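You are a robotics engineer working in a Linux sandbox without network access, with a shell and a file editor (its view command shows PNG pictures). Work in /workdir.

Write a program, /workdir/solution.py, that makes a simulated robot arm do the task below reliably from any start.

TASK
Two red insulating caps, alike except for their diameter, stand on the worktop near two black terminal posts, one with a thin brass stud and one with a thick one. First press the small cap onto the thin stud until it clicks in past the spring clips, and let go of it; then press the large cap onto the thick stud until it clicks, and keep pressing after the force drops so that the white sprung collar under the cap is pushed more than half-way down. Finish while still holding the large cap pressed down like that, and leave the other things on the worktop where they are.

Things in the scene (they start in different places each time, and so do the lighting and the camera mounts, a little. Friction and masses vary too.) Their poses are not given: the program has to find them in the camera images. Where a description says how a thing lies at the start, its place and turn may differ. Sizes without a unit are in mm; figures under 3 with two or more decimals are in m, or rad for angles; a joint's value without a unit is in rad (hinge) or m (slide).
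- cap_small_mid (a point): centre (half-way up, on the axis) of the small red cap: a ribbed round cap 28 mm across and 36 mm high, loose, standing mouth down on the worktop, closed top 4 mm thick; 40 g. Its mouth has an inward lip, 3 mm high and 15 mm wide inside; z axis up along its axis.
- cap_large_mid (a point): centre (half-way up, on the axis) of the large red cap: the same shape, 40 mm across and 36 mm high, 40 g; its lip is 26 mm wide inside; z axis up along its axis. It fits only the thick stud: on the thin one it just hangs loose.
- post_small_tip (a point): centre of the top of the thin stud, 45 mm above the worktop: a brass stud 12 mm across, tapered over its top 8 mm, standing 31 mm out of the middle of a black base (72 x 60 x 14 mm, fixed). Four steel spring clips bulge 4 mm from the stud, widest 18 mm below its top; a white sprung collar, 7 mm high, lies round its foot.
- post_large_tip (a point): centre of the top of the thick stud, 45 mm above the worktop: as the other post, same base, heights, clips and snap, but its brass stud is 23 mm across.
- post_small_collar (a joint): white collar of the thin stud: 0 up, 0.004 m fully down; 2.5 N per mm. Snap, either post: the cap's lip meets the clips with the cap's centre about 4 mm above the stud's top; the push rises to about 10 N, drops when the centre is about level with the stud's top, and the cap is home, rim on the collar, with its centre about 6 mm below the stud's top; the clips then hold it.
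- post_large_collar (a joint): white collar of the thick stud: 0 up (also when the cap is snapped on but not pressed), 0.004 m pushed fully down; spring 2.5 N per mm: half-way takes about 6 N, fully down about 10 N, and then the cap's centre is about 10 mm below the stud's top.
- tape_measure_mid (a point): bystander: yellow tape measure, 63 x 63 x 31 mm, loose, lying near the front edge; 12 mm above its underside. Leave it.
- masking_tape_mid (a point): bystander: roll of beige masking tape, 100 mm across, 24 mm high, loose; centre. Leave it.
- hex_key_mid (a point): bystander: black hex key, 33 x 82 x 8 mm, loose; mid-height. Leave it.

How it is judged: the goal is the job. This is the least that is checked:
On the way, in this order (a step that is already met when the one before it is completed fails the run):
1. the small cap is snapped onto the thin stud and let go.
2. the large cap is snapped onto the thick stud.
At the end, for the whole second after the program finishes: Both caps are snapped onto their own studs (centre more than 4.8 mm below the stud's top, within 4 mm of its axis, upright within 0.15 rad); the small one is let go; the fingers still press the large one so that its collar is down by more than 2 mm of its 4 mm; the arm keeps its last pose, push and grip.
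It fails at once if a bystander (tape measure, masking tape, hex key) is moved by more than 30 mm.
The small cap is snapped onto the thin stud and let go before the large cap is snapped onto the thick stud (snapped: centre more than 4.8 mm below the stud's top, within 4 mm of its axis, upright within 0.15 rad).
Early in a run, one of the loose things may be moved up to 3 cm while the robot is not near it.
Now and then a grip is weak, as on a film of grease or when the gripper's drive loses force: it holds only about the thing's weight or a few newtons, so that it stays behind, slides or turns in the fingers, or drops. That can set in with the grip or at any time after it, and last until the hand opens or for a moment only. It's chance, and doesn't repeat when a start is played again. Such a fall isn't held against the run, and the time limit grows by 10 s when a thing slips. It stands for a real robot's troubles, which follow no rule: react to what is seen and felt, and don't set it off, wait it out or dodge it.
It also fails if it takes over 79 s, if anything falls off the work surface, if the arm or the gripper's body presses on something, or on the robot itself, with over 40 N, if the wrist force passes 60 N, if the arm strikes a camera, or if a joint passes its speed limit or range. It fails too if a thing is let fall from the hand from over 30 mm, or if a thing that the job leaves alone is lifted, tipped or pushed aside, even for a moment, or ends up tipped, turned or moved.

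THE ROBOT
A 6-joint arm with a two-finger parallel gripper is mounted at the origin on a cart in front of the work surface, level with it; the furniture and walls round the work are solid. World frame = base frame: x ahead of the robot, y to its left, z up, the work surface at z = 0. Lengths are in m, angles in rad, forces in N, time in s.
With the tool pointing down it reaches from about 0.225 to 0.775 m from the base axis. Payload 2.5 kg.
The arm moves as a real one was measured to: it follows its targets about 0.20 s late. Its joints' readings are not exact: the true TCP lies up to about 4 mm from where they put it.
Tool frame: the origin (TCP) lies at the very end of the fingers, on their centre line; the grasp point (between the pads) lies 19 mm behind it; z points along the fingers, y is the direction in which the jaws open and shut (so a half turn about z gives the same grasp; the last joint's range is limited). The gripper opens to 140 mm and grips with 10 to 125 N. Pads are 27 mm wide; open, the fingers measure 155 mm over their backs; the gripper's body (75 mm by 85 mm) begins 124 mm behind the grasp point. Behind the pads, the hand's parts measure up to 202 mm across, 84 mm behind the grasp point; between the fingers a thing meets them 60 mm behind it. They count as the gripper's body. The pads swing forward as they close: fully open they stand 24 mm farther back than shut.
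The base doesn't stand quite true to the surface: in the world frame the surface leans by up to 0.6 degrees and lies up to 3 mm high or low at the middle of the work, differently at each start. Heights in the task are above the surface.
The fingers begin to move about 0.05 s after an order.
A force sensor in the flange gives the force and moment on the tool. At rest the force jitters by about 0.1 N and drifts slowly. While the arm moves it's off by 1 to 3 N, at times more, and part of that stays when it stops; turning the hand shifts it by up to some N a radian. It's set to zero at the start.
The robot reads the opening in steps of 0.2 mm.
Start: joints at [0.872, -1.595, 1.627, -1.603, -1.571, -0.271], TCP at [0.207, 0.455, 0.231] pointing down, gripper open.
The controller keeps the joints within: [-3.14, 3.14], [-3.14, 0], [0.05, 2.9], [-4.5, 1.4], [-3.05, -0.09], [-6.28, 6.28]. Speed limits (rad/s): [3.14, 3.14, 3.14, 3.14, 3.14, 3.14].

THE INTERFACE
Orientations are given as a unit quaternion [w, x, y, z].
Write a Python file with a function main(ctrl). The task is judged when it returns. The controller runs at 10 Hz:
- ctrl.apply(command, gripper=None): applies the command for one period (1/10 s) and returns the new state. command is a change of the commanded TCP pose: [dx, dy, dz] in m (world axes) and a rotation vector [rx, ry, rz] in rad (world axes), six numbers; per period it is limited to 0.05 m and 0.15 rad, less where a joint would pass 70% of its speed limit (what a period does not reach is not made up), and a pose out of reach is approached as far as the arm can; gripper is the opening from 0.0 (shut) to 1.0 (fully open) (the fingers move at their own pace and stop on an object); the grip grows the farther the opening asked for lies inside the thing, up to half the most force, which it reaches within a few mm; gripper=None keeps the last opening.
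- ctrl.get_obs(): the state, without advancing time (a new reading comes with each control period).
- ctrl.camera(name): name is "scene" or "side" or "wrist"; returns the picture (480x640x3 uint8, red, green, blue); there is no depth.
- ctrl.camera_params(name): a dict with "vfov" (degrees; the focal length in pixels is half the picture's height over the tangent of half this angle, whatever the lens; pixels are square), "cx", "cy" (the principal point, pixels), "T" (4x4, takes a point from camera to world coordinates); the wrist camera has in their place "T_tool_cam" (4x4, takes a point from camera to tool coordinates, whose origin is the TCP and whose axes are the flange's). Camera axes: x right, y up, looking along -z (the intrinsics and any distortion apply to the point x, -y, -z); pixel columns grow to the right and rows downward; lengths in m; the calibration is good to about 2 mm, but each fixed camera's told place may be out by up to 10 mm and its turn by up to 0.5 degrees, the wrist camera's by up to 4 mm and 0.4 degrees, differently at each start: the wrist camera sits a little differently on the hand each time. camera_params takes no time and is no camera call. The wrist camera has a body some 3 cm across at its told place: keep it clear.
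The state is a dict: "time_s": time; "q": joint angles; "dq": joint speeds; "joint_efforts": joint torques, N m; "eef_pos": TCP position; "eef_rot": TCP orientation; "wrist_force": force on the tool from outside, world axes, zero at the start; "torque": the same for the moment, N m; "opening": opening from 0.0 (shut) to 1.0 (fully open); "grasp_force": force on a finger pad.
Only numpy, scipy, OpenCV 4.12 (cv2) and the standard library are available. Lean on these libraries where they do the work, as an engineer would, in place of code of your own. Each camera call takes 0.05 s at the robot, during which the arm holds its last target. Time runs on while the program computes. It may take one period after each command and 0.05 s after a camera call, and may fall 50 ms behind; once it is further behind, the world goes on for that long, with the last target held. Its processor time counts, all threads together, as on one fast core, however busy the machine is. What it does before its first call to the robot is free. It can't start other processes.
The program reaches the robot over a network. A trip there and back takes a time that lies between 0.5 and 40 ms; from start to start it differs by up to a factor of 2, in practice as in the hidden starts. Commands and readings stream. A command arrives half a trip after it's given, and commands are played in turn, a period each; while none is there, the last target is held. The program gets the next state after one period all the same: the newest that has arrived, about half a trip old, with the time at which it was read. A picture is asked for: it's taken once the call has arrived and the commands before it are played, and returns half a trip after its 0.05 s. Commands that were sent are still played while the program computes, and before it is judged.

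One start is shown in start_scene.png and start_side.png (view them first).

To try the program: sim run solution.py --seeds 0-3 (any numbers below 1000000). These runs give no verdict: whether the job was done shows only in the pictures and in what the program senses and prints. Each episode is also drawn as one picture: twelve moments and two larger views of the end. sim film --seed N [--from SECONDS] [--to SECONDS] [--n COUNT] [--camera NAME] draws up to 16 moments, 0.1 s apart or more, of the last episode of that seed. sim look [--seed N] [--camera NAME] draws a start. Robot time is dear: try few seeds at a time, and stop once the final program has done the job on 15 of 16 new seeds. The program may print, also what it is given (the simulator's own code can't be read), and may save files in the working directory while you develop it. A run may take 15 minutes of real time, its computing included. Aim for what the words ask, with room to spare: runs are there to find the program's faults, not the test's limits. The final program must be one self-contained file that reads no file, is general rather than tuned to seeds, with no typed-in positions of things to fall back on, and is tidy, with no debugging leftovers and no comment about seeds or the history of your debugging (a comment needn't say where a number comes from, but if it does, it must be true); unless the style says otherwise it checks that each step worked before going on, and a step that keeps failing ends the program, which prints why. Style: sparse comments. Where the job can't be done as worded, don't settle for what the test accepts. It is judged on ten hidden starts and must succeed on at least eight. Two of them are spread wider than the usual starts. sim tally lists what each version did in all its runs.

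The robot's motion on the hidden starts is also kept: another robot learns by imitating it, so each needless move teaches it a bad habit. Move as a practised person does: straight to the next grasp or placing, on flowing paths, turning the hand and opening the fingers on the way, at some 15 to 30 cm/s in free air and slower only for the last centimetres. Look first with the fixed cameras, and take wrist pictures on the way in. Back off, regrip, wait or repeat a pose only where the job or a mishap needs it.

View /workdir/start_scene.png

View /workdir/start_side.png

```bash
cd /workdir; ls -la; sim --help; sim run --help; sim look --help; sim film --help; nproc; python3 -c "import cv2, scipy; print(cv2.__version__, scipy.__version__)"
```

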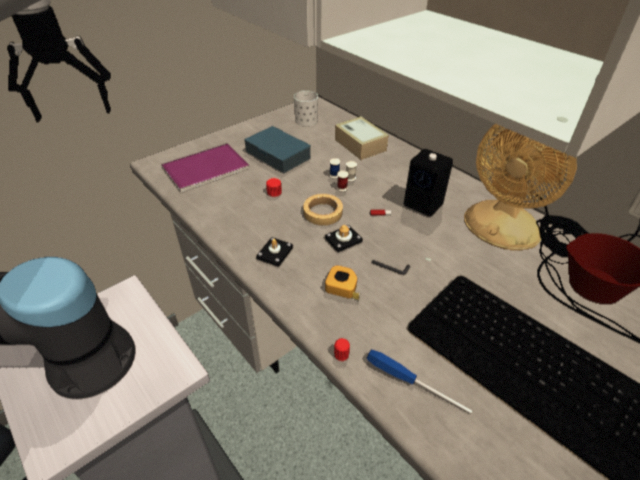

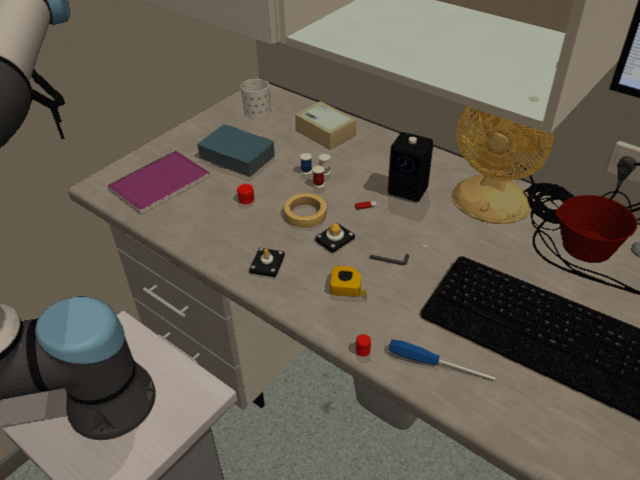

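```text
total 900
drwxr-xr-x  3 agent agent   4096 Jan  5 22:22 .
drwxr-xr-x 23 root  root    4096 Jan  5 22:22 ..
drwxr-xr-x  2 agent agent   4096 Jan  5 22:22 pics
-rw-r--r--  1 agent agent 465674 Jan  1  1970 start_scene.png
-rw-r--r--  1 agent agent 441165 Jan  1  1970 start_side.png
usage: sim [-h] {run,look,film,tally} ...

positional arguments:
  {run,look,film,tally}

options:
  -h, --help            show this help message and exit
usage: sim run [-h] [--seeds SEEDS] [--film] program

positional arguments:
  program

options:
  -h, --help     show this help message and exit
  --seeds SEEDS
  --film
usage: sim look [-h] [--seed SEED] [--camera CAMERA]

options:
  -h, --help       show this help message and exit
  --seed SEED
  --camera CAMERA
usage: sim film [-h] [--seed SEED] [--from START] [--to STOP] [--n N]
                [--camera CAMERA]

options:
  -h, --help       show this help message and exit
  --seed SEED
  --from START
  --to STOP
  --n N
  --camera CAMERA
4
4.12.0 1.16.1
```

```bash
cd /workdir; for s in 1 2 3 4 5 6; do sim look --seed $s; done; sim look --seed 1 --camera wrist; sim look --seed 1 --camera side; ls pics; sim tally
```

```text
picture: /workdir/pics/look_1.png
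picture: /workdir/pics/look_2.png
picture: /workdir/pics/look_3.png
picture: /workdir/pics/look_4.png
picture: /workdir/pics/look_5.png
picture: /workdir/pics/look_6.png
picture: /workdir/pics/look_7.png
picture: /workdir/pics/look_8.png
look_1.png
look_2.png
look_3.png
look_4.png
look_5.png
look_6.png
look_7.png
look_8.png
no runs yet
```

```bash
cd /workdir; python3 -c "
import cv2,numpy as np
im=[cv2.imread(f'pics/look_{i}.png') for i in range(1,9)]
print([i.shape for i in im])
cv2.imwrite('m.png',np.vstack([np.hstack(im[0:3]),np.hstack(im[3:6])]))"
```

View /workdir/m.png

View /workdir/pics/look_7.png

```text
[(480, 640, 3), (480, 640, 3), (480, 640, 3), (480, 640, 3), (480, 640, 3), (480, 640, 3), (480, 640, 3), (480, 640, 3)]
```

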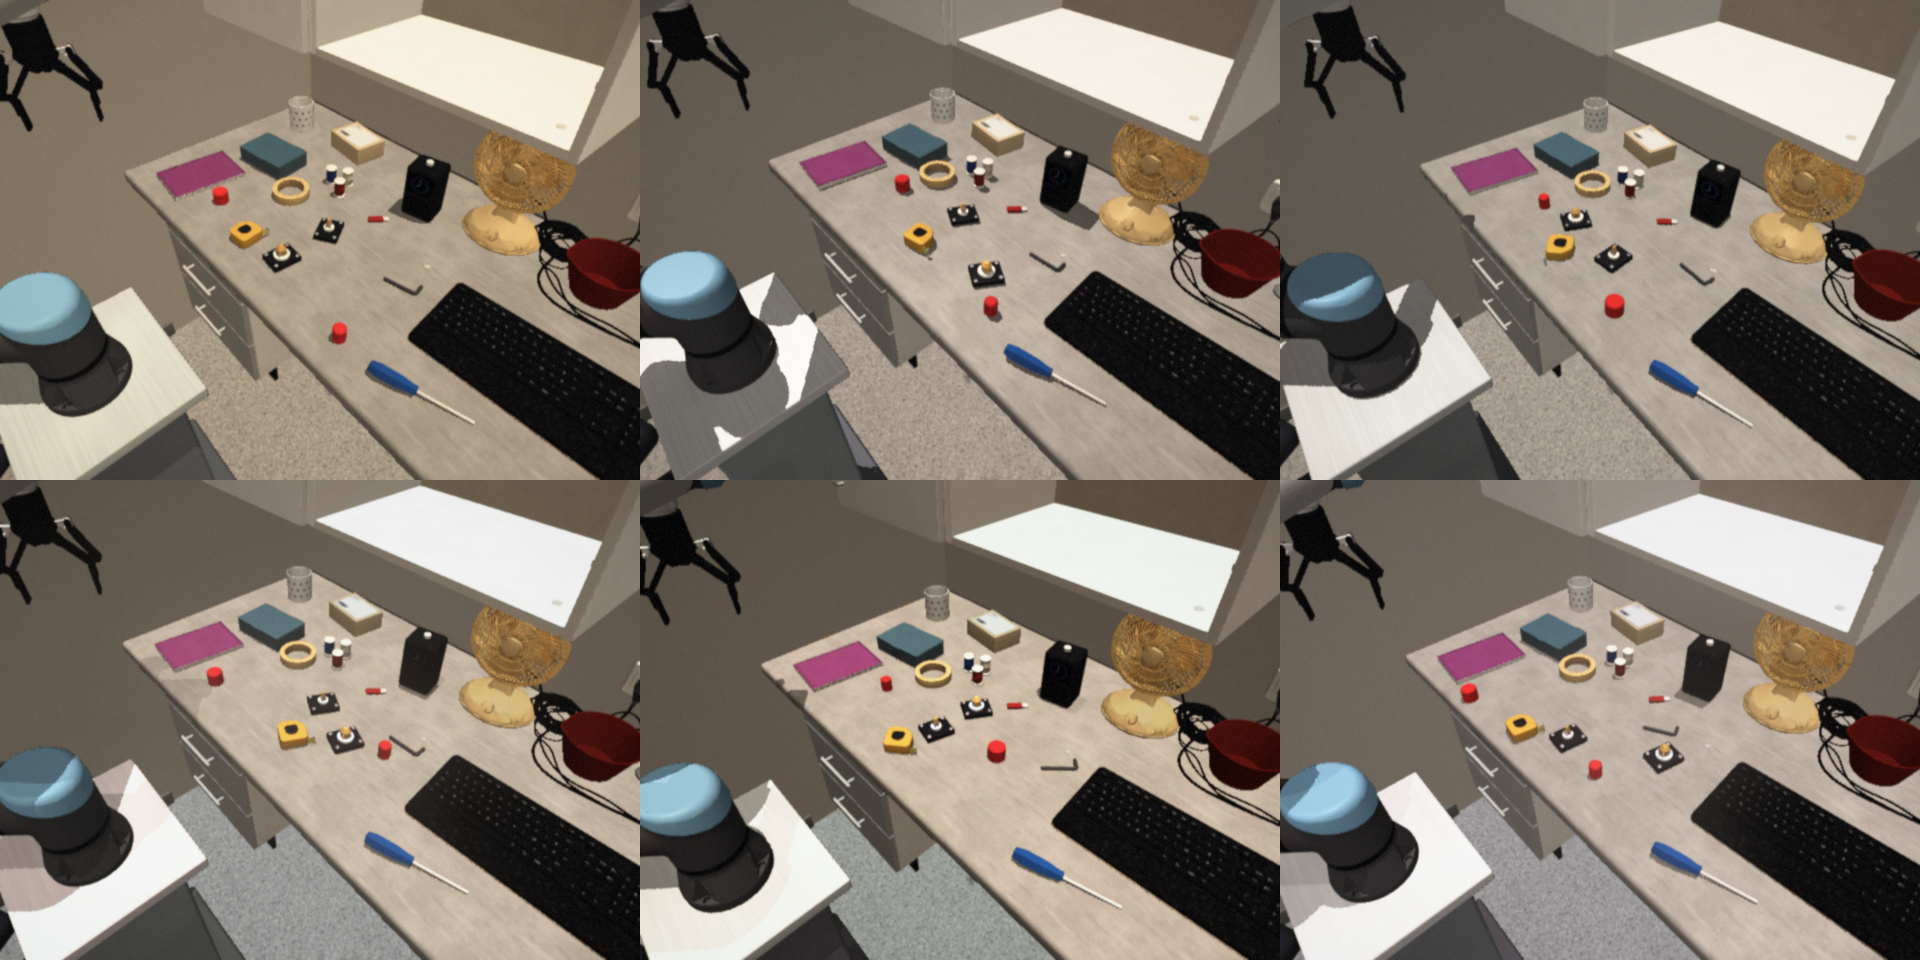

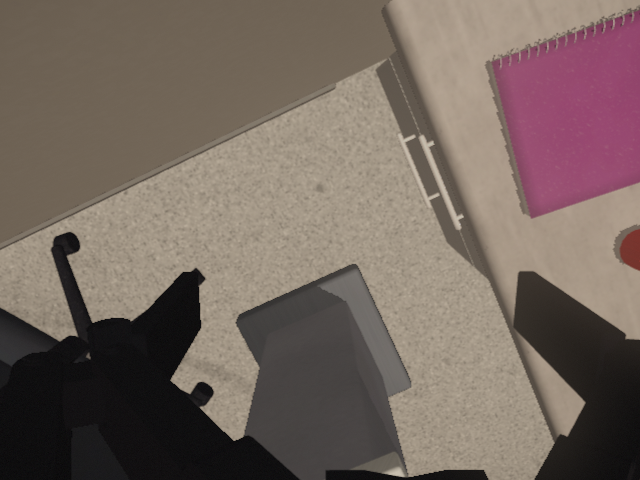

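```bash
cd /workdir; mkdir -p d; cat > p0.py <<'E'
import numpy as np, cv2, pickle, os
def main(ctrl):
    np.set_printoptions(precision=4,suppress=True)
    n=len([f for f in os.listdir('d') if f.startswith('s')])
    o=ctrl.get_obs()
    P={c:ctrl.camera_params(c) for c in ('scene','side','wrist')}
    print(o);print(P)
    I={c:ctrl.camera(c) for c in P}
    pickle.dump((o,P,I),open(f'd/s{int(abs(P["scene"]["T"][0][3])*1e7)%10000}.pkl','wb'))
E
sim run p0.py --seeds 1-2; ls d
```

```text
seed 1: ran (1.5 s)
  peaks (forces smoothed over 0.04 s; joint_speed as a share of its limit): {'wrist_N': 0.02, 'joint_speed': 0.0}
  printed:
    {'time_s': 0.0, 'q': array([ 0.8717, -1.5945,  1.6272, -1.6035, -1.5708, -0.2713]), 'dq': array([-0.0001,  0.0001, -0.0008,  0.0004,  0.0008,  0.0004]), 'joint_efforts': array([ -0.2323, -22.5219, -23.7087,  -2.6409,  -0.0152,   0.0038]), 'eef_pos': array([0.2074, 0.455 , 0.2312]), 'eef_rot': array([-0.    ,  0.8411,  0.5409,  0.    ]), 'wrist_force': array([0., 0., 0.]), 'torque': array([0.008 , 0.0053, 0.003 ]), 'grasp_force': 0.0, 'opening': 1.0006857142857142}
    {'scene': {'vfov': 56.489772313502044, 'cx': 321.4543069386531, 'cy': 236.1916543295923, 'T': array([[ 0.7512,  0.4487, -0.4841,  0.0432],
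           [-0.66  ,  0.5001, -0.5607, -0.6067],
           [-0.0095,  0.7406,  0.6718,  0.7316],
           [ 0.    ,  0.    ,  0.    ,  1.    ]])}, 'side': {'vfov': 42.4036346034001, 'cx': 318.80890894238763, 'cy': 234.60176188385662, 'T': array([[ 0.6154,  0.5586, -0.5561, -0.235 ],
           [-0.7881,  0.4252, -0.4451, -0.6676],
           [-0.0122,  0.7122,  0.7019,  0.9712],
           [ 0.    ,  0.    ,  0.    ,  1.    ]])}, 'wrist': {'vfov': 53.57975133503934, 'cx': 320.9100756830026, 'cy': 233.23573748148465, 'T_tool_cam': array([[-0.0012,  0.9748,  0.2229,  0.0744],
           [ 1.    ,  0.001 ,  0.0007, -0.0186],
           [ 0.0005,  0.2229, -0.9748, -0.2227],
           [ 0.    ,  0.    ,  0.    ,  1.    ]])}}
seed 2: ran (1.48 s)
  peaks (forces smoothed over 0.04 s; joint_speed as a share of its limit): {'wrist_N': 0.03, 'joint_speed': 0.0}
  printed:
    {'time_s': 0.0, 'q': array([ 0.8718, -1.5945,  1.6272, -1.6035, -1.5708, -0.2713]), 'dq': array([-0.    , -0.0004,  0.0001,  0.0007, -0.0001, -0.    ]), 'joint_efforts': array([  0.0346, -23.0487, -23.6786,  -2.6183,  -0.0139,  -0.003 ]), 'eef_pos': array([0.2074, 0.4549, 0.2312]), 'eef_rot': array([ 0.    ,  0.8411,  0.5409, -0.    ]), 'wrist_force': array([0., 0., 0.]), 'torque': array([-0.0001,  0.0012,  0.0009]), 'grasp_force': 0.0, 'opening': 1.0006857142857142}
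    {'scene': {'vfov': 56.489772313502044, 'cx': 321.4543069386531, 'cy': 236.1916543295923, 'T': array([[ 0.7559,  0.4408, -0.484 ,  0.012 ],
           [-0.6547,  0.5058, -0.5618, -0.6288],
           [-0.0028,  0.7415,  0.6709,  0.7279],
           [ 0.    ,  0.    ,  0.    ,  1.    ]])}, 'side': {'vfov': 42.4036346034001, 'cx': 318.80890894238763, 'cy': 234.60176188385662, 'T': array([[ 0.6303,  0.5223, -0.5744, -0.2385],
           [-0.7761,  0.4046, -0.4838, -0.6774],
           [-0.0203,  0.7507,  0.6603,  0.9544],
           [ 0.    ,  0.    ,  0.    ,  1.    ]])}, 'wrist': {'vfov': 53.57975133503934, 'cx': 320.9100756830026, 'cy': 233.23573748148465, 'T_tool_cam': array([[-0.0012,  0.9748,  0.2229,  0.0744],
           [ 1.    ,  0.001 ,  0.0007, -0.0186],
           [ 0.0005,  0.2229, -0.9748, -0.2227],
           [ 0.    ,  0.    ,  0.    ,  1.    ]])}}
2 run
s1980.pkl
s214.pkl
```

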